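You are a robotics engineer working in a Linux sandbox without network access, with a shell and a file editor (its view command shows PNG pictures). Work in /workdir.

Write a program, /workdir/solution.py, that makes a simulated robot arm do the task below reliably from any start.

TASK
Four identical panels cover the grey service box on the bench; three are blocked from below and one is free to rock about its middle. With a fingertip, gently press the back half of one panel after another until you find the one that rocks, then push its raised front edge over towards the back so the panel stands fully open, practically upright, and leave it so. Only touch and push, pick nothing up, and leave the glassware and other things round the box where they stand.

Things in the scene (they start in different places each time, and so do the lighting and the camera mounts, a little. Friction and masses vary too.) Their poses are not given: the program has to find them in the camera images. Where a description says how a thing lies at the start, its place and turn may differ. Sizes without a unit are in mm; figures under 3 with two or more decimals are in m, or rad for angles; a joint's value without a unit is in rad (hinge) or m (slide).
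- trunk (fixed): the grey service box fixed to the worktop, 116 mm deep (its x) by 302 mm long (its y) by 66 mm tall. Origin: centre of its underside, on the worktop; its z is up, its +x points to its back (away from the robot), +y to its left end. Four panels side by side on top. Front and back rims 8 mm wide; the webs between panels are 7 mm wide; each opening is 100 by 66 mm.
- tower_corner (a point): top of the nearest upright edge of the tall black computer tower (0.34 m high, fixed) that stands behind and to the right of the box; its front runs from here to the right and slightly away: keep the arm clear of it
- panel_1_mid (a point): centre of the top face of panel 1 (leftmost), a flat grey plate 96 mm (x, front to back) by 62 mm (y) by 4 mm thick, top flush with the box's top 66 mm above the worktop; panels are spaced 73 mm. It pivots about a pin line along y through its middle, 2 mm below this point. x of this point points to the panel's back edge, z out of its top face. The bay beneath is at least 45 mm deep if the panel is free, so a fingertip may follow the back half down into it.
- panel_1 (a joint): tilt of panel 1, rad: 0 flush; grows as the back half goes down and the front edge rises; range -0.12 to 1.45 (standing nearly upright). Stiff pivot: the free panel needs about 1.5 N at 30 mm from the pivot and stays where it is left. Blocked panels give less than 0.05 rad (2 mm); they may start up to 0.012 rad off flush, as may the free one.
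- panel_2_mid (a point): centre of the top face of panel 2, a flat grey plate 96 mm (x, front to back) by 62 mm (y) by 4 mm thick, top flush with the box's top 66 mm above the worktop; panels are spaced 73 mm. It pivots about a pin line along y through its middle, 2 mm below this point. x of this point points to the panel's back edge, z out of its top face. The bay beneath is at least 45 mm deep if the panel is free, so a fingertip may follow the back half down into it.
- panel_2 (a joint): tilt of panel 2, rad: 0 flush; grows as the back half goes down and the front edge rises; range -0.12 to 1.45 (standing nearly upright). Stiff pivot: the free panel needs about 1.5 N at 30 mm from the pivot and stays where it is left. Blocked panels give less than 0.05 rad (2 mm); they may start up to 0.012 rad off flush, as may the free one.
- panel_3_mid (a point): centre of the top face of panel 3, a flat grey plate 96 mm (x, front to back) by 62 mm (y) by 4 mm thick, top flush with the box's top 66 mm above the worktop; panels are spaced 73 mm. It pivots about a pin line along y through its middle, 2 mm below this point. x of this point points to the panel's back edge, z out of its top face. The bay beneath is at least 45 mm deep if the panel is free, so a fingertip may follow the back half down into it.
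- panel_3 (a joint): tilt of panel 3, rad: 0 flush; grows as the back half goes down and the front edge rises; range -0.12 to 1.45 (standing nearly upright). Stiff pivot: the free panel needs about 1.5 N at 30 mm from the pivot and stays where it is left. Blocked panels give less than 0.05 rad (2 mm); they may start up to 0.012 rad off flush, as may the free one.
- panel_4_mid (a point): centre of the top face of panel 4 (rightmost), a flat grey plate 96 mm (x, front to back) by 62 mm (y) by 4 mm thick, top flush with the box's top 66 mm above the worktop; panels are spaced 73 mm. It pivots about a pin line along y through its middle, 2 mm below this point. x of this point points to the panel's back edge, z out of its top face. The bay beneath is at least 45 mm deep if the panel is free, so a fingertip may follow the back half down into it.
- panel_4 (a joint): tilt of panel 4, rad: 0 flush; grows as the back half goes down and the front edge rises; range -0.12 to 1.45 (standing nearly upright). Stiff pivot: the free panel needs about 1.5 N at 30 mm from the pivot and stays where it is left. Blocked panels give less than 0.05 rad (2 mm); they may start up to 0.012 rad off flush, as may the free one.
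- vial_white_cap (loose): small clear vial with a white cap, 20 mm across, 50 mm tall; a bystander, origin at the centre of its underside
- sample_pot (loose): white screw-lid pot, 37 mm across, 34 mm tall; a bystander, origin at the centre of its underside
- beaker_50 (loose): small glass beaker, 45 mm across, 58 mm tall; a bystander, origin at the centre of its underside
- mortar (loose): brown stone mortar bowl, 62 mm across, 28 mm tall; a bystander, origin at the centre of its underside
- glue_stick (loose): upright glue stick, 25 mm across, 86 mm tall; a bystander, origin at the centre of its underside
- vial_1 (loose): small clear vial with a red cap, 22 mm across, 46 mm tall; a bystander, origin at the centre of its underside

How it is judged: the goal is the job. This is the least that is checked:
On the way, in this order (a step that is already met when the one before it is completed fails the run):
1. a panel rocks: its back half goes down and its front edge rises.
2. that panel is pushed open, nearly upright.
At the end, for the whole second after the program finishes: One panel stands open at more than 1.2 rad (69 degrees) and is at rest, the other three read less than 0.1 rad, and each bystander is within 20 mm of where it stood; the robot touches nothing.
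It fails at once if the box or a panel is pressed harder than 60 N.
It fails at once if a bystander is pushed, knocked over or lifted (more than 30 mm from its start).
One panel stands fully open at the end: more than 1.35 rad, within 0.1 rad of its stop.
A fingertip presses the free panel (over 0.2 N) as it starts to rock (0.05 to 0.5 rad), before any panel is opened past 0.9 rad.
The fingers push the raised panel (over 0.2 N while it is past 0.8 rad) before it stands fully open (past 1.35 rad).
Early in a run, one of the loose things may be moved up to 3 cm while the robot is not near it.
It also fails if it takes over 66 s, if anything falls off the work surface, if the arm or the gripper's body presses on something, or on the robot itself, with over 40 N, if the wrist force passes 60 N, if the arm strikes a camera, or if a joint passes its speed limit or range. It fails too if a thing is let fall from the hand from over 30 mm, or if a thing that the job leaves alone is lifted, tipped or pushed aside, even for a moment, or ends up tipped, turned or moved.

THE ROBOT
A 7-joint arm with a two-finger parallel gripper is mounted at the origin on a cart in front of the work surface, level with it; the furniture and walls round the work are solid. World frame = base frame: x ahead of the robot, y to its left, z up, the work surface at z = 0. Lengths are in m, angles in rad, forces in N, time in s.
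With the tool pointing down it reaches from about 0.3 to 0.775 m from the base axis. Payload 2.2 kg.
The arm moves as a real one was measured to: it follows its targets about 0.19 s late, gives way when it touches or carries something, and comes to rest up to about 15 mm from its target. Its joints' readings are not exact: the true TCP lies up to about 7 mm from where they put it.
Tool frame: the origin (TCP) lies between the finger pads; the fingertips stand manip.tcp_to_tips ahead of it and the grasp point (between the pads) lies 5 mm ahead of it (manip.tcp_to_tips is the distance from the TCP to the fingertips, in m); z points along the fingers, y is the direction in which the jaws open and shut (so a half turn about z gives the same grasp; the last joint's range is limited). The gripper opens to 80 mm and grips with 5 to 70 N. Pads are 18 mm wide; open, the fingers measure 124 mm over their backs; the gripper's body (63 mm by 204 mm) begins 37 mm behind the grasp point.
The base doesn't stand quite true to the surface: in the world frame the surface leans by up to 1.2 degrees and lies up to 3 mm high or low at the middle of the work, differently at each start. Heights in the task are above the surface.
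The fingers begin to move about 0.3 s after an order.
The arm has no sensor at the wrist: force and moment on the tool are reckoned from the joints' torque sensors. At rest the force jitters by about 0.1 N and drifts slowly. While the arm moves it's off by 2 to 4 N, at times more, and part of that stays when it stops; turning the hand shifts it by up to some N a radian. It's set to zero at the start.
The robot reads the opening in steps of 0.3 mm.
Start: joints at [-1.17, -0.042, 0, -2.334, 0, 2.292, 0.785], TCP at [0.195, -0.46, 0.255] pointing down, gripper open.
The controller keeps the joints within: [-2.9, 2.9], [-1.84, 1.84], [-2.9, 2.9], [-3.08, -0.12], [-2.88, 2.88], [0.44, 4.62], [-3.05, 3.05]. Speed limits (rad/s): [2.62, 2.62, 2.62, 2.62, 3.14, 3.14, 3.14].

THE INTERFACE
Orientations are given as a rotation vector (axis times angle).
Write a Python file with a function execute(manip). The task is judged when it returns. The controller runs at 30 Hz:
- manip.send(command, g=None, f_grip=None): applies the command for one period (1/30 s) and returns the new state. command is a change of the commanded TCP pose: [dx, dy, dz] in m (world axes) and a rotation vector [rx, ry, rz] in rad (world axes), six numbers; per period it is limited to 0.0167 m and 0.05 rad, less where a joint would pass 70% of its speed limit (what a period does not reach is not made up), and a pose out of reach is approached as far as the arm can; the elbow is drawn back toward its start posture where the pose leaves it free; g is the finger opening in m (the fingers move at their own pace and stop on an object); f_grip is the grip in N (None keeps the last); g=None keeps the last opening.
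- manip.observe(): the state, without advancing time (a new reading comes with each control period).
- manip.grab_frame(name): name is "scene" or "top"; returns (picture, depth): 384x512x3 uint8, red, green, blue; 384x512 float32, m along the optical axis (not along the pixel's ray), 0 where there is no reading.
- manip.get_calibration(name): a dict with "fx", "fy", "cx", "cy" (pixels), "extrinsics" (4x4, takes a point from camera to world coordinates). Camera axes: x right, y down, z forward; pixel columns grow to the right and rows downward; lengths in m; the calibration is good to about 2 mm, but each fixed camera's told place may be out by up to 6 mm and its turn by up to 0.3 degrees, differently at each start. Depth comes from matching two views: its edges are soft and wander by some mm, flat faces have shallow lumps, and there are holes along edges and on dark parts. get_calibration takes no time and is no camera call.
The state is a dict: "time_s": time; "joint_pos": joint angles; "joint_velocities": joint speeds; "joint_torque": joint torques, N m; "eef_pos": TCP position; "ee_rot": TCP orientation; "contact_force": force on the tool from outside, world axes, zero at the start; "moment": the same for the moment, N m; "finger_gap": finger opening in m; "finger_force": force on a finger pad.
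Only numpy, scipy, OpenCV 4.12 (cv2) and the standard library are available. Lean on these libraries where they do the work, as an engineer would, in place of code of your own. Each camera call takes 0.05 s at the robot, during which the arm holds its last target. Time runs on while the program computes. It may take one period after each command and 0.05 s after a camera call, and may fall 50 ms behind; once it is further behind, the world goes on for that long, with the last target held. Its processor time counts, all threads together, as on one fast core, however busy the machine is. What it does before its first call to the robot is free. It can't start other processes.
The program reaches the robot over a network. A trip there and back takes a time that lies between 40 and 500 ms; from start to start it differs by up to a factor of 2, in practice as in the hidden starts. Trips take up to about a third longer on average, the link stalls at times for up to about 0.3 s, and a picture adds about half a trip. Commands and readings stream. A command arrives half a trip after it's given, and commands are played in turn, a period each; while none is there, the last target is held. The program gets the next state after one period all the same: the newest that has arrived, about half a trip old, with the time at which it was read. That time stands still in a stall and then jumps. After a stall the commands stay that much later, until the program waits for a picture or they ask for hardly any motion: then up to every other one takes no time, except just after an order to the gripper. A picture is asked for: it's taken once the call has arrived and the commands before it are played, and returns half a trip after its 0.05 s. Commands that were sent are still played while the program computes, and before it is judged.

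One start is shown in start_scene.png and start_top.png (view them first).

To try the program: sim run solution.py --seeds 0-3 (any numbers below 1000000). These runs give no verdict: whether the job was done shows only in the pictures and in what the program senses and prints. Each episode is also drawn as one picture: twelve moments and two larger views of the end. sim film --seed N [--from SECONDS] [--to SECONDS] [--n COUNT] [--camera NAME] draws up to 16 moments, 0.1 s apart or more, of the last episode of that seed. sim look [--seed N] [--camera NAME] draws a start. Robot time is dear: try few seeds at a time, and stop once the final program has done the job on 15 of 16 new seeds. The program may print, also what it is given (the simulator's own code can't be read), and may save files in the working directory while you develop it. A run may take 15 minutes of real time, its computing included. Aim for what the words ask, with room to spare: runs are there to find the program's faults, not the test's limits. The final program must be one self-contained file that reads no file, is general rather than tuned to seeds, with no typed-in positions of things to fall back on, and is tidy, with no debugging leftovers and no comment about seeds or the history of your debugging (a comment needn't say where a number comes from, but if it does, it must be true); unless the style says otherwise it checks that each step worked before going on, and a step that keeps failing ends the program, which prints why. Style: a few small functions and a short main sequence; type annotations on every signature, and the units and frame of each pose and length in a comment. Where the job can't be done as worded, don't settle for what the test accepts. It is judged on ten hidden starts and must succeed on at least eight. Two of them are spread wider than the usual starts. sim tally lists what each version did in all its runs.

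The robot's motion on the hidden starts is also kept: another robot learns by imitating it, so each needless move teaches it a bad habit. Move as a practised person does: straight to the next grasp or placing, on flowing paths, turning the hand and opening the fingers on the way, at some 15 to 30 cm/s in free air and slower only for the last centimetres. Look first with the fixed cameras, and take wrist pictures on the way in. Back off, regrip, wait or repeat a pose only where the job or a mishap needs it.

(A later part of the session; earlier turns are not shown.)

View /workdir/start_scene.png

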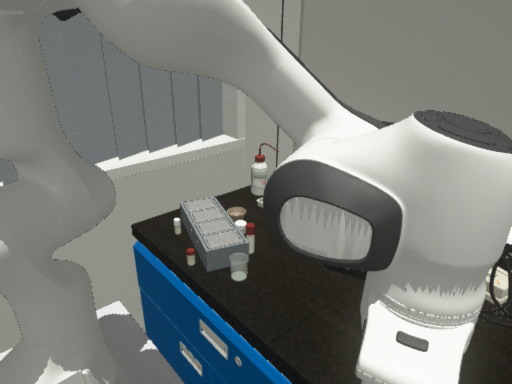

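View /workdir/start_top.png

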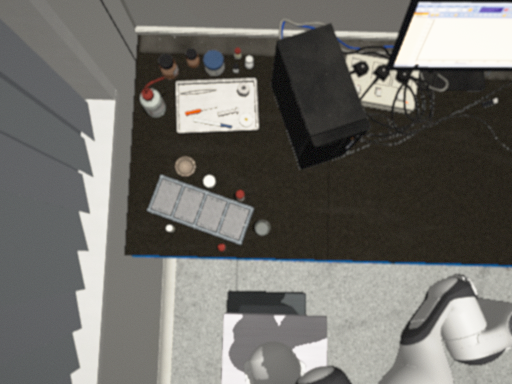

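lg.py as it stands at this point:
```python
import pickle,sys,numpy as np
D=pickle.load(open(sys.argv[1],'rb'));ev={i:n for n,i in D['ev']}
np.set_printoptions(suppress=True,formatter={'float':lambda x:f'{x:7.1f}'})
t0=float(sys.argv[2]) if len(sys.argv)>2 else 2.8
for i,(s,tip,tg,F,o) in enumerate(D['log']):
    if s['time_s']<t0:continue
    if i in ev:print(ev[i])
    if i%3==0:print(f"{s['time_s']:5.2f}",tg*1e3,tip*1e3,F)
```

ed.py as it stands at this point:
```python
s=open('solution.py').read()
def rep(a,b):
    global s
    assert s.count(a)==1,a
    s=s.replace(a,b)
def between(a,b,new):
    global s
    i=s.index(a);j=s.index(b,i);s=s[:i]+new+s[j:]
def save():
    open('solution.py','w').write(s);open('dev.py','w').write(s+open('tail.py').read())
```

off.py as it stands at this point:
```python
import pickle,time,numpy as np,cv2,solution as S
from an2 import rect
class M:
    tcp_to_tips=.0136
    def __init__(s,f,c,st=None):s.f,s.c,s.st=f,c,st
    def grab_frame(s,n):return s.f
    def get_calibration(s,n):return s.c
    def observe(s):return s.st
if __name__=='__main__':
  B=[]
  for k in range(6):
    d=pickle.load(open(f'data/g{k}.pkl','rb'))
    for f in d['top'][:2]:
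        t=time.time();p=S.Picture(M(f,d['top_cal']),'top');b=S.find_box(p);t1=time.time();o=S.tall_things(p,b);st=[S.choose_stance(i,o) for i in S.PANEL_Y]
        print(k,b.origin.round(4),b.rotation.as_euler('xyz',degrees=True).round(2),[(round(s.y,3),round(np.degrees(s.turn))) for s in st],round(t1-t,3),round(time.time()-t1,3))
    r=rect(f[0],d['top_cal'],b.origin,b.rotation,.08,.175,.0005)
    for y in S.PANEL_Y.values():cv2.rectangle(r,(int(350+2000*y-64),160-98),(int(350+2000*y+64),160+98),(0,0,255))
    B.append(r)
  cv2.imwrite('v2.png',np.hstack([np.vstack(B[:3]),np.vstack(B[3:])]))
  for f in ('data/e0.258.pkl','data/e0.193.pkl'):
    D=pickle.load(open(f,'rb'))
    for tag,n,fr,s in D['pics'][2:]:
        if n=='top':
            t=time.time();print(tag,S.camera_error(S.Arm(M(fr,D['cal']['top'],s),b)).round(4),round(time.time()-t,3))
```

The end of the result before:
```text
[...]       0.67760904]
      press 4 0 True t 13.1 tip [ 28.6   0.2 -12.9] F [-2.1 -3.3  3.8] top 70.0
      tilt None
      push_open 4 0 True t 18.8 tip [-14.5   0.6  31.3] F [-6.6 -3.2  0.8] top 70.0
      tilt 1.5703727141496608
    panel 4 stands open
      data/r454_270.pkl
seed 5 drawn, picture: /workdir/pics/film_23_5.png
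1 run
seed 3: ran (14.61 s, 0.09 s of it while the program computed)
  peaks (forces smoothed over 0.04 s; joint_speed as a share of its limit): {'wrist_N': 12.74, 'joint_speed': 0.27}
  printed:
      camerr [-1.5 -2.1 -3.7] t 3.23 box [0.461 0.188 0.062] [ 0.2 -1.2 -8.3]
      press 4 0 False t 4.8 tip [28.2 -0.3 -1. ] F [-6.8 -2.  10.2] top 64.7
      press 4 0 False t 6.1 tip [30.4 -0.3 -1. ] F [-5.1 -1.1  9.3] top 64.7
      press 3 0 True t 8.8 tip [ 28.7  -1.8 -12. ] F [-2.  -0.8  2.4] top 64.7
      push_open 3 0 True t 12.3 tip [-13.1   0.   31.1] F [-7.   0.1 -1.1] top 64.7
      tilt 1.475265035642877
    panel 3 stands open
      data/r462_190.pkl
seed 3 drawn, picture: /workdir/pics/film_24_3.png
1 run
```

```bash
cd /workdir; python3 lg.py data/r454_270.pkl 5.6 | head -48; python3 lg.py data/r462_190.pkl 4.5 | head -22; cat solution.py
```

View /workdir/pics/film_23_5.png

```text
 5.62 [   30.6    39.7   -12.4] [   27.9    33.1    -1.0] [   -1.5    -4.1     3.1]
 5.72 [   30.5    40.0   -13.2] [   27.9    33.1    -0.5] [   -4.8    -6.0     8.9]
 5.83 [   30.5    40.0     7.1] [   27.9    33.1    -1.0] [   -5.6    -6.7    11.1]
 5.92 [   30.6    41.7    21.2] [   27.9    33.1    -1.0] [   -5.8    -6.9    12.1]
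 6.02 [   31.1    52.3    24.1] [   28.2    33.6    -0.5] [   -0.6    -3.8     0.5]
 6.12 [   31.6    62.2    24.9] [   30.2    36.0     1.9] [   -1.0    -3.9    -1.2]
 6.22 [   32.2    72.6    25.0] [   33.5    39.3     8.4] [   -2.1    -4.7    -0.6]
 6.33 [   32.8    85.8    24.5] [   34.9    46.0    15.3] [   -1.7    -4.9    -0.8]
 6.42 [   33.5    99.1    21.6] [   34.5    57.6    21.1] [   -1.5    -3.8    -0.1]
 6.50 [   33.6   101.4    12.3] [   33.1    67.8    24.4] [   -0.1    -4.8    -0.0]
 6.62 [   33.6   101.4     5.5] [   31.7    79.8    27.5] [   -1.5    -6.0     0.2]
press
 6.72 [   33.6   101.4     2.0] [   31.5    91.1    28.0] [   -0.8    -6.1     1.2]
 6.82 [   33.4   101.8     0.2] [   30.3    99.0    23.4] [   -0.4    -5.5     1.0]
 6.92 [   33.4   101.7    -1.6] [   28.6   101.5    15.6] [   -1.6    -4.6     0.7]
 7.03 [   33.7   101.4    -3.4] [   28.2   100.5     8.5] [   -1.3    -4.1    -0.4]
 7.12 [   33.9   101.3    -5.2] [   28.9    99.0     4.1] [   -1.7    -4.8     0.1]
 7.22 [   34.1   101.5    -7.0] [   29.7    98.1     1.9] [   -1.6    -5.0     0.3]
 7.32 [   34.1   101.5    -8.8] [   30.2    97.7     0.7] [   -2.2    -5.3    -0.0]
 7.42 [   34.1   101.5   -10.6] [   30.6    97.4    -0.4] [   -2.7    -5.1     0.8]
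 7.53 [   34.1   101.5   -12.4] [   30.7    97.4    -1.1] [   -2.8    -5.2     2.3]
 7.62 [   34.1   101.5   -13.5] [   30.8    97.4    -1.3] [   -6.2    -7.2     8.3]
 7.72 [   34.0   101.4     2.3] [   30.8    97.4    -1.0] [   -6.8    -7.2     9.3]
 7.83 [   33.7   101.4     7.3] [   30.8    97.5    -1.0] [   -7.1    -7.4    10.4]
 7.92 [   33.6   101.4     5.0] [   31.2    97.7    -0.6] [   -2.4    -4.9    -0.4]
 8.01 [   32.3   101.1     8.8] [   32.5    98.3     0.4] [   -2.4    -5.0    -0.8]
 8.10 [   26.2   100.4    17.5] [   34.2    99.0     1.8] [   -2.0    -4.9    -0.3]
 8.10 [   13.7    99.9    25.1] [   34.5    99.1     2.2] [   -2.0    -4.5    -0.4]
 8.32 [   -0.6    99.6    28.7] [   35.3    99.7     3.6] [   -2.5    -4.8    -1.3]
 8.42 [  -15.3    99.5    29.9] [   35.6   101.4     7.6] [   -0.4    -5.1    -1.1]
 8.53 [  -30.0    99.5    29.7] [   32.1   102.8    12.8] [    0.9    -4.4    -1.1]
 8.62 [  -44.6    99.5    27.6] [   22.5   103.5    17.9] [    0.9    -4.1    -0.1]
 8.72 [  -57.0    99.5    22.7] [    9.6   103.7    21.5] [    0.5    -5.1     0.2]
 8.82 [  -64.0    99.5    15.7] [   -7.4   104.0    24.0] [   -0.9    -4.7     0.8]
 8.93 [  -66.2    99.5     9.5] [  -23.0   104.1    24.0] [   -0.3    -5.5     0.8]
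 9.03 [  -66.5    99.5     6.3] [  -35.7   104.0    22.2] [   -0.5    -5.3     0.6]
 9.12 [  -66.5    99.5     6.0] [  -50.8   103.2    17.0] [   -0.5    -4.0     1.0]
 9.20 [  -66.5    99.5     6.0] [  -59.0   101.8    11.5] [    0.1    -4.2     1.1]
 9.28 [  -66.5    99.5     6.0] [  -62.7   100.0     8.1] [   -0.3    -4.2     1.5]
 9.43 [  -66.5    99.5     6.0] [  -62.7   100.0     8.1] [   -0.3    -4.2     1.5]
 9.53 [  -66.5    99.5    14.1] [  -63.2    97.6     6.7] [   -0.5    -4.4     2.1]
 9.61 [  -61.5    88.9    22.0] [  -63.0    97.3     6.6] [   -0.9    -4.3     1.9]
 9.71 [  -54.0    72.8    23.4] [  -63.0    97.4     6.6] [   -0.6    -4.4     1.9]
 9.82 [  -46.4    56.6    24.2] [  -63.0    97.7     6.7] [   -0.3    -4.3     1.2]
 9.93 [  -38.9    40.5    24.6] [  -61.1    97.4     9.8] [   -2.5    -3.3     0.4]
10.02 [  -31.3    24.3    24.9] [  -55.3    91.8    14.3] [   -1.5    -3.5    -0.2]
10.12 [  -23.8     8.2    25.0] [  -46.4    77.2    18.5] [   -1.1    -3.3    -0.3]
10.22 [  -16.2    -8.0    25.0] [  -37.7    59.4    20.3] [   -1.4    -3.7     0.3]
 4.55 [   30.8  -106.8    -9.4] [   28.1  -109.8     0.1] [   -2.7    -0.7     0.6]
 4.64 [   30.7  -106.8   -10.3] [   28.1  -109.8    -0.8] [   -3.1    -0.8     2.5]
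 4.75 [   30.7  -106.8   -11.4] [   28.2  -109.8    -1.2] [   -7.1    -1.8    10.1]
 4.84 [   30.7  -107.1     2.0] [   28.2  -109.8    -1.0] [   -7.2    -1.6    10.8]
 4.95 [   30.8  -107.7     6.4] [   28.3  -109.8    -0.9] [   -7.4    -1.6    10.4]
 5.03 [   30.8  -108.3     5.7] [   28.9  -109.3    -0.4] [   -3.1    -0.5    -0.4]
press
 5.15 [   30.8  -108.3     3.8] [   30.0  -108.7     0.3] [   -2.5    -0.7    -0.7]
 5.25 [   30.8  -108.3     2.0] [   31.2  -108.5     1.6] [   -2.5    -0.1    -1.6]
 5.33 [   30.8  -108.3     0.2] [   31.5  -108.9     1.7] [   -2.6    -0.0    -1.6]
 5.46 [   30.8  -108.3    -1.6] [   31.5  -109.2     1.5] [   -2.1     0.1    -1.7]
 5.55 [   30.8  -108.3    -3.4] [   31.4  -109.3     1.4] [   -1.8     0.2    -1.7]
 5.65 [   30.8  -108.3    -5.2] [   31.3  -109.4     1.2] [   -1.8     0.3    -1.7]
 5.75 [   30.8  -108.3    -7.0] [   31.2  -109.5     0.9] [   -1.5     0.4    -1.2]
 5.84 [   30.8  -108.3    -8.8] [   30.8  -109.7     0.2] [   -1.1     0.2    -0.8]
 5.95 [   30.8  -108.3   -10.6] [   30.4  -109.8    -0.9] [   -4.1    -0.5     5.9]
 6.03 [   30.8  -108.3   -11.7] [   30.4  -109.8    -0.9] [   -4.5    -1.0     7.7]
 6.14 [   30.8  -108.3   -12.8] [   30.4  -109.8    -1.0] [   -5.3    -1.1     9.4]
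 6.26 [   30.8  -108.3     7.2] [   30.4  -109.8    -1.0] [   -5.7    -1.3    10.3]
 6.35 [   30.8  -104.2    22.1] [   30.5  -109.8    -0.8] [   -4.8    -1.3     5.2]
 6.45 [   30.8   -86.5    24.7] [   30.9  -109.4    -0.3] [   -1.5     0.4    -2.0]
 6.55 [   30.7   -68.5    25.0] [   33.0  -108.6     3.8] [   -1.7    -0.7    -2.3]
"""Find the one panel of the service box that rocks, and push it fully open.

Lengths are in m, angles in rad, forces in N and times in s. Two frames are used:
  world: the robot's base frame.
  box:   origin at the centre of the box's top face, x to its back, y to its left, z up.
The hand points down with its fingers shut. The "tip" is the middle of the fingertips and
the "turn" is the hand's angle about the box's z, 0 with its body along the box's length.
"""
from contextlib import suppress
from dataclasses import dataclass
from typing import Any, Callable

import cv2
import numpy as np
from scipy.interpolate import BSpline
from scipy.ndimage import map_coordinates
from scipy.optimize import least_squares, minimize
from scipy.spatial import cKDTree
from scipy.spatial.transform import Rotation
from scipy.stats import theilslopes

# The box (m, box frame).
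BOX_HALF = np.array([0.058, 0.151])
BOX_HEIGHT = 0.066
PANEL_Y = {4: -0.1095, 3: -0.0365, 2: 0.0365, 1: 0.1095}  # in the order the arm meets them
PANEL_HALF = np.array([0.048, 0.031, 0.002])  # the pin lies half a thickness below the top
STOP_ANGLE = 1.45  # rad

# The hand (m, tool frame).
TIP_HALF = np.array([0.009, 0.008])  # half size in x and y of the shut fingers' ends
FINGER_HALF = np.array([0.008, 0.013])  # the same where a raised edge meets them
HAND_OUTLINE = np.array([[-0.046, -0.02], [-0.025, -0.102], [0.025, -0.102], [0.046, -0.02],
                         [0.055, 0.04], [0.05, 0.075], [0.025, 0.102], [-0.025, 0.102],
                         [-0.046, 0.02]])  # body and wrist, seen along the fingers
CAP_CENTRE = np.array([0.0, 0.0, -0.286])  # the dark round cap on top of the wrist
CAP_RADIUS = 0.033

# The motion (m, box frame; m/s).
PERIOD = 1 / 30  # s
FREE_SPEED, NEAR_SPEED, PUSH_SPEED, TOUCH_SPEED = 0.30, 0.18, 0.05, 0.018
STILL_SPEED = 0.004  # below this the tip counts as stopped
ACCELERATION = 0.7  # m/s^2
TURN_RATE = 1.3  # rad/s
TURNS = range(-55, 91, 5)  # degrees; further clockwise the last joint nears its limit
RUN_ON = 0.25  # s for which the tip moves on after the order to turn back
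SHORTFALL = 0.004  # a descending tip lands this much nearer the base than its target
PICTURE_AGE = 0.06  # s by which a picture is older than the state that comes with it
HOVER = 0.025  # tip height for crossing the shut panels
CROSSING = 0.056  # tip height for crossing the raised edge
PUSH_LOW, PUSH_HIGH = 0.006, 0.030  # tip heights at the start and the end of the push
CLEARANCE = 0.02  # kept between the hand and the wall or the tower
PRESS_LEVER = 0.018  # from the pin to the near side of the pressing fingertips
TOUCH_FORCE = 1.7  # N that mark a touch
PRESS_FORCES = (6.0, 10.0)  # N that mark a panel as blocked, in the first and second round
STOP_FORCE = 5.0  # N that mark the panel's stop


class StepFailed(Exception):
    """A step of the job did not work; the message says why."""


@dataclass
class Box:
    """Pose of the box frame in the world (origin in m), and by how much its height may be out (m)."""
    origin: np.ndarray
    rotation: Rotation
    height_doubt: float = 0.007

    def set_top(self, height: float) -> None:
        """Move the frame to the height (m, box frame) at which the top was touched."""
        self.origin, self.height_doubt = self.to_world(np.array([0.0, 0.0, height])), 0.0

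    def to_world(self, points: np.ndarray) -> np.ndarray:
        return self.rotation.apply(points) + self.origin

    def from_world(self, points: np.ndarray) -> np.ndarray:
        return self.rotation.inv().apply(points - self.origin)


@dataclass
class Stance:
    """How the hand works on one panel: the tip's y (m, box frame) and the turn (rad)."""
    panel: int
    y: float
    turn: float

    def reach(self, half_size: np.ndarray) -> float:
        """Half the extent along the box's x (m) of a finger section (m, tool frame)."""
        return float(half_size @ np.abs([np.cos(self.turn), np.sin(self.turn)]))

    @property
    def press_x(self) -> float:
        """The tip's x (m, box frame) for pressing the back half."""
        return PRESS_LEVER + self.reach(TIP_HALF)

    @property
    def front_x(self) -> float:
        """The tip's x (m, box frame) for coming down in front of the raised edge."""
        return -PANEL_HALF[0] - self.reach(FINGER_HALF) - 0.004

    @property
    def press_depth(self) -> float:
        """Depth of the press (m); less if the turned hand lies over the rising edge."""
        return 0.016 if abs(self.turn) < 0.4 else 0.013


class Picture:
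    """One camera frame, with its depth as points (m, world frame; NaN without a reading)."""

    def __init__(self, manip: Any, camera: str) -> None:
        colour, depth = manip.grab_frame(camera)
        calibration = manip.get_calibration(camera)
        self.grey = colour.mean(axis=2)
        self.focal = np.array([calibration["fx"], calibration["fy"]])
        self.centre = np.array([calibration["cx"], calibration["cy"]])
        self.axes, self.eye = calibration["extrinsics"][:3, :3], calibration["extrinsics"][:3, 3]
        pixels = np.dstack(np.indices(depth.shape)[::-1])
        rays = np.dstack([(pixels - self.centre) / self.focal, np.ones(depth.shape)])
        self.points = (rays * np.where(depth > 0, depth, np.nan)[..., None]) @ self.axes.T + self.eye

    def brightness(self, points: np.ndarray) -> np.ndarray:
        """Grey level at which the points (m, world frame) appear."""
        local = (points - self.eye) @ self.axes
        pixels = local[..., :2] / local[..., 2:] * self.focal + self.centre
        return map_coordinates(self.grey, [pixels[..., 1], pixels[..., 0]], order=1, mode="nearest")


class Arm:
    """Streams poses of the tip and reads its place and force, all in the box frame."""

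    def __init__(self, manip: Any, box: Box) -> None:
        self.manip, self.box = manip, box
        self.state = manip.observe()
        self.to_tip = np.array([0.0, 0.0, manip.tcp_to_tips])  # m, tool frame
        self.tcp_target = np.array(self.state["eef_pos"])  # m, world frame
        self.rotation_target = Rotation.from_rotvec(self.state["ee_rot"])  # world frame
        tool_x = (box.rotation.inv() * self.rotation_target).apply([1.0, 0.0, 0.0])
        self.turn = float(np.arctan2(tool_x[1], tool_x[0]))
        self.track: list[tuple[float, np.ndarray]] = []  # time (s) and tip (m, world frame)

    def tool_point(self, point: np.ndarray) -> np.ndarray:
        """Where the joints put a point of the tool frame (m, world frame)."""
        return self.state["eef_pos"] + Rotation.from_rotvec(self.state["ee_rot"]).apply(point)

    @property
    def tip(self) -> np.ndarray:
        return self.box.from_world(self.tool_point(self.to_tip))

    @property
    def target(self) -> np.ndarray:
        return self.box.from_world(self.tcp_target + self.rotation_target.apply(self.to_tip))

    @property
    def force(self) -> np.ndarray:
        return self.box.rotation.inv().apply(self.state["contact_force"])

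    def step(self, tip: np.ndarray, turn: float) -> None:
        """Command the tip (m, box frame) and the turn for one period."""
        rotation = self.box.rotation * Rotation.from_euler("xz", [np.pi, turn])
        tcp = self.box.to_world(tip) - rotation.apply(self.to_tip)
        command = np.r_[tcp - self.tcp_target, (rotation * self.rotation_target.inv()).as_rotvec()]
        self.state = self.manip.send(command, g=0.0, f_grip=20.0)
        self.track.append((self.state["time_s"], self.tool_point(self.to_tip)))
        self.tcp_target, self.rotation_target, self.turn = tcp, rotation, turn

    def glide(self, corners: list, turn: float, speed: float,
              start_speed: float = 0.0, end_speed: float = 0.0) -> None:
        """Move the tip to the last of the corners (m, box frame), rounding the others."""
        path, along, turns = rounded_path([self.target, *corners], self.turn, turn)
        middle = (along[1:] + along[:-1]) / 2
        speeds = np.sqrt(np.minimum(start_speed ** 2 + 2 * ACCELERATION * middle,
                                    end_speed ** 2 + ACCELERATION * (along[-1] - middle)))
        times = np.r_[0, np.cumsum(np.maximum(np.diff(along) / np.minimum(speeds, speed),
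                                              np.abs(np.diff(turns)) / TURN_RATE))]
        for time in np.linspace(0, times[-1], int(np.ceil(times[-1] / PERIOD)) + 1)[1:]:
            self.step(np.array([np.interp(time, times, axis) for axis in path.T]),
                      float(np.interp(time, times, turns)))

    def unload(self, axis: int) -> None:
        """Take the load off the tip at once: bring its target back to it along the box's axis."""
        target = self.target
        target[axis] += np.clip(self.tip[axis] - target[axis], -0.014, 0.014)
        self.step(target, self.turn)

    @property
    def velocity(self) -> np.ndarray:
        """The tip's mean velocity over about the last tenth of a second (m/s, box frame)."""
        now, here = self.track[-1]
        then, there = next((entry for entry in reversed(self.track) if entry[0] < now - 0.09), self.track[0])
        return self.box.rotation.inv().apply(here - there) / max(now - then, PERIOD)


def rounded_path(corners: list, first_turn: float,
                 last_turn: float) -> tuple[np.ndarray, np.ndarray, np.ndarray]:
    """Points (m, box frame) of a smooth path, their distance along it (m) and the turn at each."""
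    knots = np.r_[0, 0, np.linspace(0, 1, len(corners) - 1), 1, 1]
    path = BSpline(knots, np.array(corners), 2)(np.linspace(0, 1, 400))
    along = np.r_[0, np.cumsum(np.linalg.norm(np.diff(path, axis=0), axis=1))]
    share = np.clip(along / (0.8 * along[-1]), 0, 1)
    return path, along, first_turn + (last_turn - first_turn) * share ** 2 * (3 - 2 * share)


def outline_points(corners: np.ndarray, count: int) -> np.ndarray:
    """The given number of points along each side of a polygon (m, the corners' frame)."""
    return np.linspace(corners, np.roll(corners, -1, axis=0), count, endpoint=False).reshape(-1, 2)


def box_rims(margins: np.ndarray) -> np.ndarray:
    """Points (m, box frame) round the box's top, at each of the margins (m) outside its edge."""
    signs = np.array([[1, 1], [1, -1], [-1, -1], [-1, 1]])
    points = np.vstack([outline_points(signs * (BOX_HALF + margin), 30) for margin in margins])
    return np.c_[points, np.zeros(len(points))]


def box_top_points(picture: Picture) -> np.ndarray:
    """Points (m, world frame) of the bright patch at the box's height that has the box's size."""
    height = picture.points[..., 2]
    level = np.abs(height - BOX_HEIGHT) < 0.025
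    bench_grey = np.median(picture.grey[np.abs(height) < 0.015])
    mask = (level & (picture.grey > 1.5 * bench_grey)).astype(np.uint8)
    mask = cv2.morphologyEx(mask, cv2.MORPH_CLOSE, np.ones((5, 5)))
    mask = cv2.morphologyEx(mask, cv2.MORPH_OPEN, cv2.getStructuringElement(cv2.MORPH_ELLIPSE, (19, 19)))
    count, labels = cv2.connectedComponents(mask)
    for label in range(1, count):
        patch = picture.points[(labels == label) & level]
        size = np.sort(cv2.minAreaRect(patch[:, :2].astype(np.float32))[1])
        if np.all(np.abs(size - 2 * BOX_HALF) < 0.035):
            return patch
    raise StepFailed("the top camera shows nothing of the box's size")


def bench_lean(picture: Picture, near: np.ndarray) -> Rotation:
    """Lean of the worktop in the world frame, fitted round a point (m, world frame)."""
    points = picture.points[::3, ::3].reshape(-1, 3) - [near[0], near[1], 0.0]
    points = points[(np.hypot(points[:, 0], points[:, 1]) < 0.35) & (np.abs(points[:, 2]) < 0.025)]
    terms = np.c_[points[:, :2], np.ones(len(points))]
    slope = least_squares(lambda plane: terms @ plane - points[:, 2], np.zeros(3),
                          loss="cauchy", f_scale=0.004).x
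    return Rotation.from_rotvec([slope[1], -slope[0], 0.0])


def find_box(picture: Picture) -> Box:
    """Place the box roughly by depth, then fit its outline to the picture's edges."""
    patch = box_top_points(picture)
    centre = np.median(patch, axis=0)
    lean = bench_lean(picture, centre)
    long_axis = np.linalg.eigh(np.cov(patch[:, :2].T))[1][:, 1]
    guess = np.array([0.0, 0.0, np.arctan(-long_axis[0] / long_axis[1])])  # x, y shift and yaw

    def placed(pose: np.ndarray) -> Box:
        return Box(centre + [pose[0], pose[1], 0.0], lean * Rotation.from_euler("z", pose[2]))

    def misfit(pose: np.ndarray, outer: np.ndarray, inner: np.ndarray) -> float:
        box = placed(pose)
        return np.mean(picture.brightness(box.to_world(outer)) - picture.brightness(box.to_world(inner)))

    for margins in (np.arange(0.002, 0.02, 0.003), np.array([0.003])):
        simplex = guess + np.vstack([np.zeros(3), np.diag([0.003, 0.003, 0.02])])
        guess = minimize(misfit, guess, (box_rims(margins), box_rims(-margins)), "Nelder-Mead",
                         options={"initial_simplex": simplex, "xatol": 3e-4, "fatol": 0.1}).x
    return placed(guess)


def tall_things(picture: Picture, arm: Arm) -> cKDTree:
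    """Footprint (m, box frame) of what stands high enough to meet the hand, bar the arm itself."""
    tall = picture.points[..., 2] > arm.box.origin[2] + 0.045
    points = picture.points[tall & (cv2.medianBlur(tall.astype(np.uint8), 3) > 0)]
    tcp = arm.state["eef_pos"][:2]
    on_arm = np.clip(points[:, :2] @ tcp / (tcp @ tcp), 0, 1)[:, None] * tcp
    footprint = arm.box.from_world(points[np.linalg.norm(points[:, :2] - on_arm, axis=1) > 0.22])[:, :2]
    return cKDTree(footprint[np.linalg.norm(footprint, axis=1) < 0.6])


def room(obstacles: cKDTree, tips: np.ndarray, turns: np.ndarray) -> float:
    """Least gap (m, up to 0.05) between the obstacles and the hand at the tips (m, box frame)."""
    outline = outline_points(HAND_OUTLINE, 8) @ [1, -1j]  # pointing down mirrors the tool's y
    swept = (outline * np.exp(1j * turns[:, None]) + tips[:, :1] + 1j * tips[:, 1:2]).ravel()
    return min(obstacles.query(np.c_[swept.real, swept.imag], distance_upper_bound=0.05)[0].min(), 0.05)


def choose_stance(panel: int, obstacles: cKDTree) -> Stance:
    """The least turned stance that keeps the hand clear, or failing that the roomiest."""
    def gap(stance: Stance) -> float:
        tips = np.linspace([stance.front_x, stance.y], [stance.press_x, stance.y], 3)
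        return min(room(obstacles, tips, np.full(3, stance.turn)), CLEARANCE)

    stances = [Stance(panel, PANEL_Y[panel] + shift, np.radians(degrees))
               for degrees in sorted(TURNS, key=abs) for shift in (0.0, -0.01, 0.01)]
    stance = next((s for s in stances if gap(s) == CLEARANCE), None) or max(stances, key=gap)
    if gap(stance) < CLEARANCE / 4:
        raise StepFailed(f"there is no room for the hand over panel {panel}")
    return stance


def approach(arm: Arm, stance: Stance, obstacles: cKDTree) -> None:
    """Swing over the loose things to the first panel, as directly as the tower allows."""
    goal = np.array([stance.press_x, stance.y, HOVER + 0.005])
    inward = arm.box.from_world(np.zeros(3)) - goal
    inward *= [1, 1, 0] / np.linalg.norm(inward[:2])

    def route(pull_in: float) -> list:
        entry = goal + pull_in * inward + [0, 0, 0.09]
        return [arm.target * 0.3 + entry * 0.7 + [0, 0, 0.03], goal + pull_in / 4 * inward + [0, 0, 0.06], goal]

    def gap(corners: list) -> float:
        path, _, turns = rounded_path([arm.target, *corners], arm.turn, stance.turn)
        return round(min(room(obstacles, path[::10], turns[::10]), 2 * CLEARANCE), 3)

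    arm.glide(max(map(route, np.arange(0.0, 0.25, 0.04)), key=gap), stance.turn, FREE_SPEED)


def camera_error(arm: Arm) -> np.ndarray:
    """Where the top camera sees the wrist's cap less where the joints put it (m, world frame)."""
    earlier_time, earlier = arm.state["time_s"], arm.tool_point(CAP_CENTRE)
    picture = Picture(arm.manip, "top")
    arm.state = arm.manip.observe()
    later = arm.tool_point(CAP_CENTRE)
    expected = later + (earlier - later) * PICTURE_AGE / max(arm.state["time_s"] - earlier_time, PICTURE_AGE)
    angles = np.linspace(0, 2 * np.pi, 36, endpoint=False)
    ring = np.c_[np.cos(angles), np.sin(angles), np.zeros(len(angles))]
    steps = np.arange(-0.025, 0.0251, 0.001)
    shifts = np.stack(np.meshgrid(steps, steps, [0.0]), axis=-1).reshape(-1, 1, 3)
    contrast = (picture.brightness(expected + shifts + ring * (CAP_RADIUS + 0.002))
                - picture.brightness(expected + shifts + ring * (CAP_RADIUS - 0.002)))
    best = np.argmax(np.sum(np.sign(contrast) * np.sqrt(np.abs(contrast)), axis=1))
    seen = expected + shifts[best, 0]
    offsets = picture.points.reshape(-1, 3) - seen
    on_cap = (np.hypot(offsets[:, 0], offsets[:, 1]) < 0.025) & (np.abs(offsets[:, 2]) < 0.03)
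    if np.mean(contrast[best] > 0) < 0.8 or on_cap.sum() < 30:
        raise StepFailed("the top camera does not show the wrist where it should be")
    ray = seen - picture.eye
    return seen + ray * np.median(offsets[on_cap, 2]) / ray[2] - expected


def look(measure: Callable[[], Any]) -> Any:
    """Make a measurement from a new picture, up to three times if it fails."""
    for _ in range(2):
        with suppress(StepFailed):
            return measure()
    return measure()


def reach_back_half(arm: Arm, stance: Stance) -> None:
    """Bring the tip down to just above a panel's back half, hopping over if it is elsewhere."""
    spot, here = np.array([stance.press_x, stance.y]), arm.target
    outward = spot - arm.box.from_world(np.zeros(3))[:2]
    aim = spot + SHORTFALL * outward / np.linalg.norm(outward)
    if np.linalg.norm(here[:2] - spot) > 0.03:
        arm.glide([[*here[:2], 0.012], [*here[:2], HOVER], [*aim, HOVER], [*aim, 0.012], [*aim, 0.002]],
                  stance.turn, NEAR_SPEED, 0.1, TOUCH_SPEED)
    else:
        arm.glide([[*aim, 0.013], [*aim, 0.005]], stance.turn, PUSH_SPEED, PUSH_SPEED, TOUCH_SPEED)


def press(arm: Arm, stance: Stance, blocked_force: float) -> bool:
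    """Press gently down on the back half of a panel; True if it rocks."""
    spot = np.array([stance.press_x, stance.y])
    free_forces = [arm.force[2]]
    for _ in range(round(5.0 / PERIOD)):
        load = arm.force[2] - np.median(free_forces[-12:])
        if load > TOUCH_FORCE and abs(arm.tip[2]) < arm.box.height_doubt:
            arm.box.set_top(arm.tip[2] + 0.0005)
        tip, target, sinking = arm.tip, arm.target, -arm.velocity[2]
        deep_enough = tip[2] - min(sinking, TOUCH_SPEED) * RUN_ON < -stance.press_depth
        if deep_enough or (sinking < STILL_SPEED and load > blocked_force):
            break
        if tip[2] > 0.002 - arm.box.height_doubt and load < TOUCH_FORCE:
            free_forces.append(arm.force[2])
            target[:2] += np.clip(spot - tip[:2], -0.003, 0.003) * 1.5 * PERIOD
        speed = TOUCH_SPEED * (0.6 if load > TOUCH_FORCE and tip[2] > -0.002 else 1.0)
        target[2] = max(target[2] - speed * PERIOD, -stance.press_depth - 0.015)
        arm.step(target, stance.turn)
    height = arm.tip[2]
    arm.unload(2)
    if height > 0.01:
        raise StepFailed(f"the hand met something above panel {stance.panel}")
    if height < -0.006 - arm.box.height_doubt:
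        return True
    arm.box.set_top(height + 0.001)
    return False


def find_free_panel(arm: Arm, stances: list[Stance]) -> Stance:
    """Press the panels in turn, and if none rocks, more firmly on the way back."""
    for blocked_force, order in zip(PRESS_FORCES, (stances, stances[::-1])):
        for stance in order:
            reach_back_half(arm, stance)
            if press(arm, stance, blocked_force):
                return stance
            print(f"panel {stance.panel} is blocked")
    raise StepFailed("none of the four panels rocks")


def front_edge(angle: np.ndarray | float) -> tuple[np.ndarray, np.ndarray]:
    """x and z (m, box frame) of the underside of a panel's front edge at a tilt."""
    length, _, thickness = PANEL_HALF
    return (-length * np.cos(angle) - thickness * np.sin(angle),
            length * np.sin(angle) - thickness * np.cos(angle) - thickness)


def reach_front_edge(arm: Arm, stance: Stance) -> None:
    """Take the tip out of the bay, over the raised edge and down in front of it."""
    (x, _, z), y, front = arm.tip, stance.y, stance.front_x
    way_out = [[x - 0.005, y, 0.02], [x - 0.025, y, CROSSING]] if z < 0 else []
    way_down = [[front - 0.004, y, CROSSING], [front - 0.004, y, 0.02], [front, y, PUSH_LOW]]
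    arm.glide(way_out + way_down, stance.turn, NEAR_SPEED, 0.1, 0.03)


def push_open(arm: Arm, stance: Stance) -> bool:
    """Push the raised edge back along its arc; True if the panel meets its stop.

    The tip rises faster than the edge does, so that friction lifts the edge and cannot jam it.
    """
    rocked, reach = np.arctan2(stance.press_depth, PRESS_LEVER), stance.reach(FINGER_HALF)
    xs, zs = front_edge(np.linspace(rocked, 1.3, 5))
    heights = np.interp(zs, zs[[0, -1]], [PUSH_LOW, PUSH_HIGH])
    arc = [[x - reach, stance.y, z] for x, z in zip(xs, heights)]
    free_force = arm.force[0]
    arm.glide(arc, stance.turn, PUSH_SPEED, 0.03, TOUCH_SPEED)
    stop_x = front_edge(STOP_ANGLE)[0] - reach
    while arm.target[0] < stop_x + 0.025 and arm.tip[0] < stop_x + 0.012:
        pushing = arm.velocity[0] < STILL_SPEED and free_force - arm.force[0] > STOP_FORCE
        if pushing and arm.tip[0] > stop_x - 0.006:
            return True
        arm.step(arm.target + [TOUCH_SPEED * PERIOD, 0.0, 0.0], stance.turn)
    return False


def withdraw(arm: Arm) -> None:
    """Ease off the panel and lift the tip clear of it."""
    arm.unload(0)
    x, y, z = arm.target
    arm.glide([[x - 0.018, y, z + 0.005], [x - 0.022, y, 0.085]], arm.turn, NEAR_SPEED, 0.1)


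def seen_tilt(arm: Arm, stance: Stance) -> float | None:
    """Tilt of the raised half in the scene camera's depth; None if too little of it shows."""
    x, y, z = arm.box.from_world(Picture(arm.manip, "scene").points.reshape(-1, 3)).T
    over_bay = (np.abs(y - PANEL_Y[stance.panel]) < PANEL_HALF[1]) & (np.abs(x + 0.02) < 0.035)
    layers = {height: x[over_bay & (np.abs(z - height) < 0.002)] for height in np.arange(0.01, 0.04, 0.004)}
    face = np.array([[height, np.percentile(xs, 25)] for height, xs in layers.items() if len(xs) >= 8])
    if len(face) < 4:
        return None
    return np.pi / 2 + np.arctan(theilslopes(face[:, 1], face[:, 0])[0])


def open_panel(arm: Arm, stance: Stance) -> None:
    """Push the rocked panel to its stop, and once more if it does not stand there."""
    for _ in range(2):
        reach_front_edge(arm, stance)
        at_stop = push_open(arm, stance)
        withdraw(arm)
        tilt = seen_tilt(arm, stance)
        if at_stop and (tilt is None or tilt > 1.2):
            return
    raise StepFailed(f"panel {stance.panel} rocked but could not be pushed to its stop")


def survey(manip: Any) -> tuple[Arm, cKDTree]:
    """Find the box and the tall things round it; returns the arm, set to the box frame, and these."""
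    picture = Picture(manip, "top")
    arm = Arm(manip, find_box(picture))
    return arm, tall_things(picture, arm)


def execute(manip: Any) -> None:
    try:
        arm, obstacles = look(lambda: survey(manip))
        stances = [choose_stance(panel, obstacles) for panel in PANEL_Y]
        approach(arm, stances[0], obstacles)
        arm.box.origin -= look(lambda: camera_error(arm))
        stance = find_free_panel(arm, stances)
        open_panel(arm, stance)
        print(f"panel {stance.panel} stands open")
    except StepFailed as failure:
        print(f"stopped: {failure}")
Exception ignored on flushing sys.stdout:
BrokenPipeError: [Errno 32] Broken pipe
```

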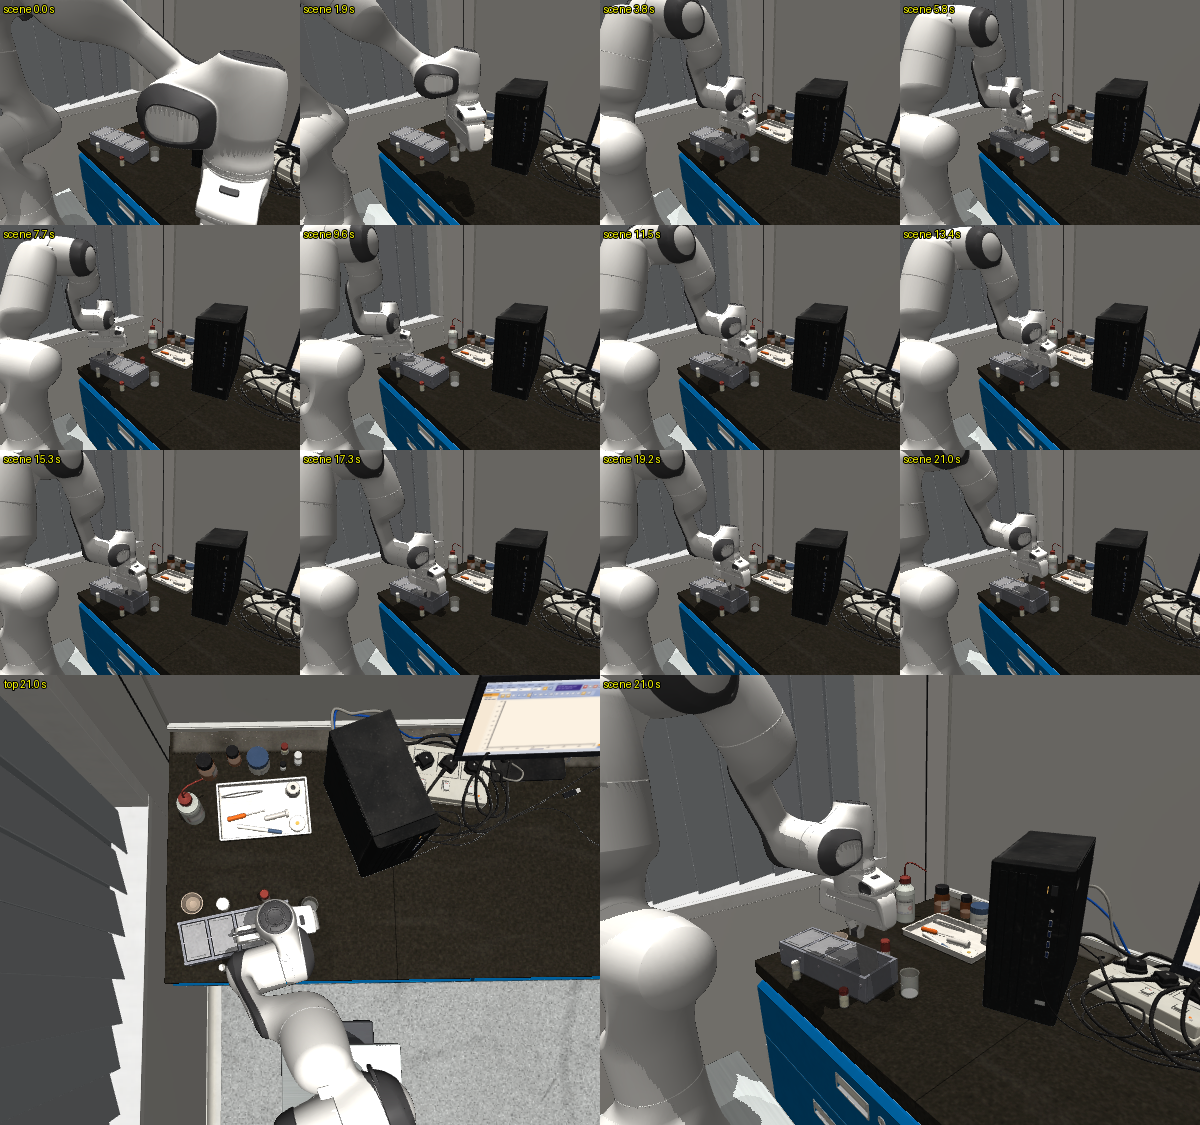

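```bash
cd /workdir; python3 - <<'E'
from ed import *
rep('height_doubt: float = 0.007','height_doubt: float = 0.006')
rep('height < -0.006 - arm.box.height_doubt','height < -ROCKED_DEPTH')
rep('TOUCH_FORCE = 1.7  # N that mark a touch\n','ROCKED_DEPTH = 0.008  # a tip that sinks further than this has rocked its panel\n\n# Changes of force (N).\nTOUCH_FORCE = 1.7  # marks the first touch\n')
rep('# N that mark a panel as blocked','# mark a panel as blocked')
rep('# N that mark the panel\'s stop','# marks the panel\'s stop')
rep('gap(s) == CLEARANCE','gap(s) >= CLEARANCE')
rep('return min(room(obstacles, tips, np.full(3, stance.turn)), CLEARANCE)','return room(obstacles, tips, np.full(3, stance.turn))')
rep('''    expected = later + (earlier - later) * PICTURE_AGE / max(arm.state["time_s"] - earlier_time, PICTURE_AGE)
''','''    elapsed = max(arm.state["time_s"] - earlier_time, PICTURE_AGE)
    expected = later + (earlier - later) * PICTURE_AGE / elapsed
''')
rep('''        return [arm.target * 0.3 + entry * 0.7 + [0, 0, 0.03], goal + pull_in / 4 * inward + [0, 0, 0.06], goal]
''','''        return [0.3 * arm.target + 0.7 * entry, goal + pull_in / 4 * inward + [0, 0, 0.06], goal]
''')
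rep('inward + [0, 0, 0.09]','inward + [0, 0, 0.13]')
rep('''    def route(pull_in: float) -> list:
''','''    def route(pull_in: float) -> list:
        """Corners (m, box frame) of a path bent towards the robot's base by pull_in (m)."""
''')
rep('''        now, here = self.track[-1]
        then, there = next((entry for entry in reversed(self.track) if entry[0] < now - 0.09), self.track[0])
''','''        now, here = self.track[-1]
        then, there = next(entry for entry in reversed(self.track) if entry[0] < now - 0.09)
''')
rep('(here - there) / max(now - then, PERIOD)','(here - there) / (now - then)')
for name,doc in (('tip','The measured tip (m, box frame).'),('target','The commanded tip (m, box frame).'),('force','The outside force on the hand (N, box frame).')):
    rep(f'    def {name}(self) -> np.ndarray:\n',f'    def {name}(self) -> np.ndarray:\n        """{doc}"""\n')
rep('''    def to_world(self, points: np.ndarray) -> np.ndarray:
''','''    def to_world(self, points: np.ndarray) -> np.ndarray:
        """Points (m) from the box frame to the world frame."""
''')
rep('''    def from_world(self, points: np.ndarray) -> np.ndarray:
''','''    def from_world(self, points: np.ndarray) -> np.ndarray:
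        """Points (m) from the world frame to the box frame."""
''')
rep('''    """Press gently down on the back half of a panel; True if it rocks."""''','''    """Press gently down on the back half of a panel; True if it rocks.

    Until it touches, the tip is steered onto its spot and the unloaded force is tracked.
    Heights are in m, box frame.
    """''')
rep('''    layers = {height: x[over_bay & (np.abs(z - height) < 0.002)] for height in np.arange(0.01, 0.04, 0.004)}
''','''    heights = np.arange(0.01, 0.04, 0.004)  # m, box frame
    layers = {height: x[over_bay & (np.abs(z - height) < 0.002)] for height in heights}
''')
rep('''        if at_stop and (tilt is None or tilt > 1.2):
            return
''','''        if at_stop and (tilt is None or tilt > 1.2):
            seen = "not measurable" if tilt is None else f"roughly {tilt:.1f} rad"
            print(f"panel {stance.panel} stands open at its stop (tilt in the camera: {seen})")
            return
        print(f"the push did not leave panel {stance.panel} at its stop")
''')
rep('''        stance = find_free_panel(arm, stances)
        open_panel(arm, stance)
        print(f"panel {stance.panel} stands open")
''','''        open_panel(arm, find_free_panel(arm, stances))
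''')
rep('''def execute(manip: Any) -> None:
''','''def execute(manip: Any) -> None:
    """Look, align the camera's view with the arm, press panel after panel, open the free one."""
''')
rep('"""Find the box and the tall things round it; returns the arm, set to the box frame, and these."""','"""The arm, set to work in the box frame, and the obstacles, both from one top picture."""')
save()
E
cat > capm.py <<'E'
import pickle,glob,numpy as np,re
src=open('solution.py').read().replace("    if np.mean(contrast[best] > 0)","    print(np.mean(contrast[best]>0).round(2),np.percentile(contrast[best],[10,50]).round(),on_cap.sum(),end=' | ')\n    if np.mean(contrast[best] > 0)").replace("        if np.all(np.abs(size","        print((size-2*BOX_HALF).round(3),round(bench_grey),end=' ')\n        if np.all(np.abs(size")
import sys,types;S=types.ModuleType('S');sys.modules['S']=S;exec(src,S.__dict__)
from off import M
for f in glob.glob('data/r*.pkl'):
    D=pickle.load(open(f,'rb'));n,fr,c,s=D['pics'][0];b=S.find_box(S.Picture(M(fr,c),n))
    n,fr,c,s=D['pics'][1];print(S.camera_error(S.Arm(M(fr,c,s),b)).round(4))
E
python3 capm.py; awk 'length>110' solution.py; python3 syn.py | grep -o 'ap[0-9]*' | sort | uniq -c | head -5; sim run solution.py --seeds 100-107
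```

```text
[-0.042 -0.198] 43 [ 0.004 -0.002] 43 1.0 [12. 42.] 321 | [-0.004   0.0004 -0.0058]
[-0.025 -0.127] 37 [ 0.003 -0.003] 37 1.0 [29. 50.] 354 | [-0.008   0.009  -0.0003]
[-0.021 -0.12 ] 38 [0.001 0.001] 38 1.0 [23. 55.] 343 | [-0.0027  0.0019 -0.0019]
[-0.017 -0.117] 38 [ 0.008 -0.009] 38 0.94 [ 5. 35.] 320 | [0.0014 0.002  0.0024]
[-0.053 -0.238] 41 [-0.034 -0.216] 41 [0.006 0.003] 41 1.0 [15. 46.] 338 | [-0.0052 -0.002   0.0008]
[-0.01 -0.11] 45 [0.013 0.003] 45 1.0 [28. 62.] 280 | [-0.003  -0.0002  0.0043]
[-0.018 -0.131] 35 [ 0.007 -0.001] 35 1.0 [29. 57.] 358 | [-0.0009  0.0039  0.0073]
[-0.019 -0.115] 37 [ 0.004 -0.   ] 37 1.0 [30. 50.] 332 | [-0.0032 -0.002   0.0017]
      3 ap21
      1 ap23
      1 ap26
      2 ap28
      1 ap34
seed 100: ran (12.52 s, 0.05 s of it while the program computed)
  peaks (forces smoothed over 0.04 s; joint_speed as a share of its limit): {'wrist_N': 11.26, 'joint_speed': 0.23}
  printed:
    panel 4 is blocked
    panel 3 stands open at its stop (tilt in the camera: roughly 1.5 rad)
seed 101: ran (13.72 s, 0.05 s of it while the program computed)
  peaks (forces smoothed over 0.04 s; joint_speed as a share of its limit): {'wrist_N': 13.12, 'joint_speed': 0.27}
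  printed:
    panel 4 is blocked
    panel 3 stands open at its stop (tilt in the camera: roughly 1.5 rad)
seed 102: ran (11.82 s, 0.12 s of it while the program computed)
  peaks (forces smoothed over 0.04 s; joint_speed as a share of its limit): {'wrist_N': 8.18, 'joint_speed': 0.28}
  printed:
    panel 4 stands open at its stop (tilt in the camera: roughly 1.5 rad)
seed 103: ran (1.81 s)
  peaks (forces smoothed over 0.04 s; joint_speed as a share of its limit): {'wrist_N': 0.07, 'joint_speed': 0.0}
  printed:
    stopped: the top camera shows nothing of the box's size
seed 104: ran (17.06 s, 0.07 s of it while the program computed)
  peaks (forces smoothed over 0.04 s; joint_speed as a share of its limit): {'wrist_N': 10.38, 'joint_speed': 0.29}
  printed:
    panel 4 is blocked
    panel 3 is blocked
    panel 2 is blocked
    panel 1 stands open at its stop (tilt in the camera: roughly 1.6 rad)
seed 105: ran (17.31 s, 0.07 s of it while the program computed)
  peaks (forces smoothed over 0.04 s; joint_speed as a share of its limit): {'wrist_N': 11.29, 'joint_speed': 0.26}
  printed:
    panel 4 is blocked
    panel 3 is blocked
    panel 2 is blocked
    panel 1 stands open at its stop (tilt in the camera: roughly 1.5 rad)
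seed 106: ran (11.9 s, 0.05 s of it while the program computed)
  peaks (forces smoothed over 0.04 s; joint_speed as a share of its limit): {'wrist_N': 8.3, 'joint_speed': 0.25}
  printed:
    panel 4 stands open at its stop (tilt in the camera: roughly 1.4 rad)
seed 107: ran (13.43 s, 0.08 s of it while the program computed)
  peaks (forces smoothed over 0.04 s; joint_speed as a share of its limit): {'wrist_N': 10.91, 'joint_speed': 0.37}
  printed:
    panel 4 is blocked
    panel 3 stands open at its stop (tilt in the camera: roughly 1.5 rad)
seed 100 drawn, picture: /workdir/pics/film_32_100.png
seed 101 drawn, picture: /workdir/pics/film_32_101.png
seed 102 drawn, picture: /workdir/pics/film_32_102.png
seed 104 drawn, picture: /workdir/pics/film_32_104.png
seed 105 drawn, picture: /workdir/pics/film_32_105.png
seed 106 drawn, picture: /workdir/pics/film_32_106.png
seed 107 drawn, picture: /workdir/pics/film_32_107.png
8 run
```

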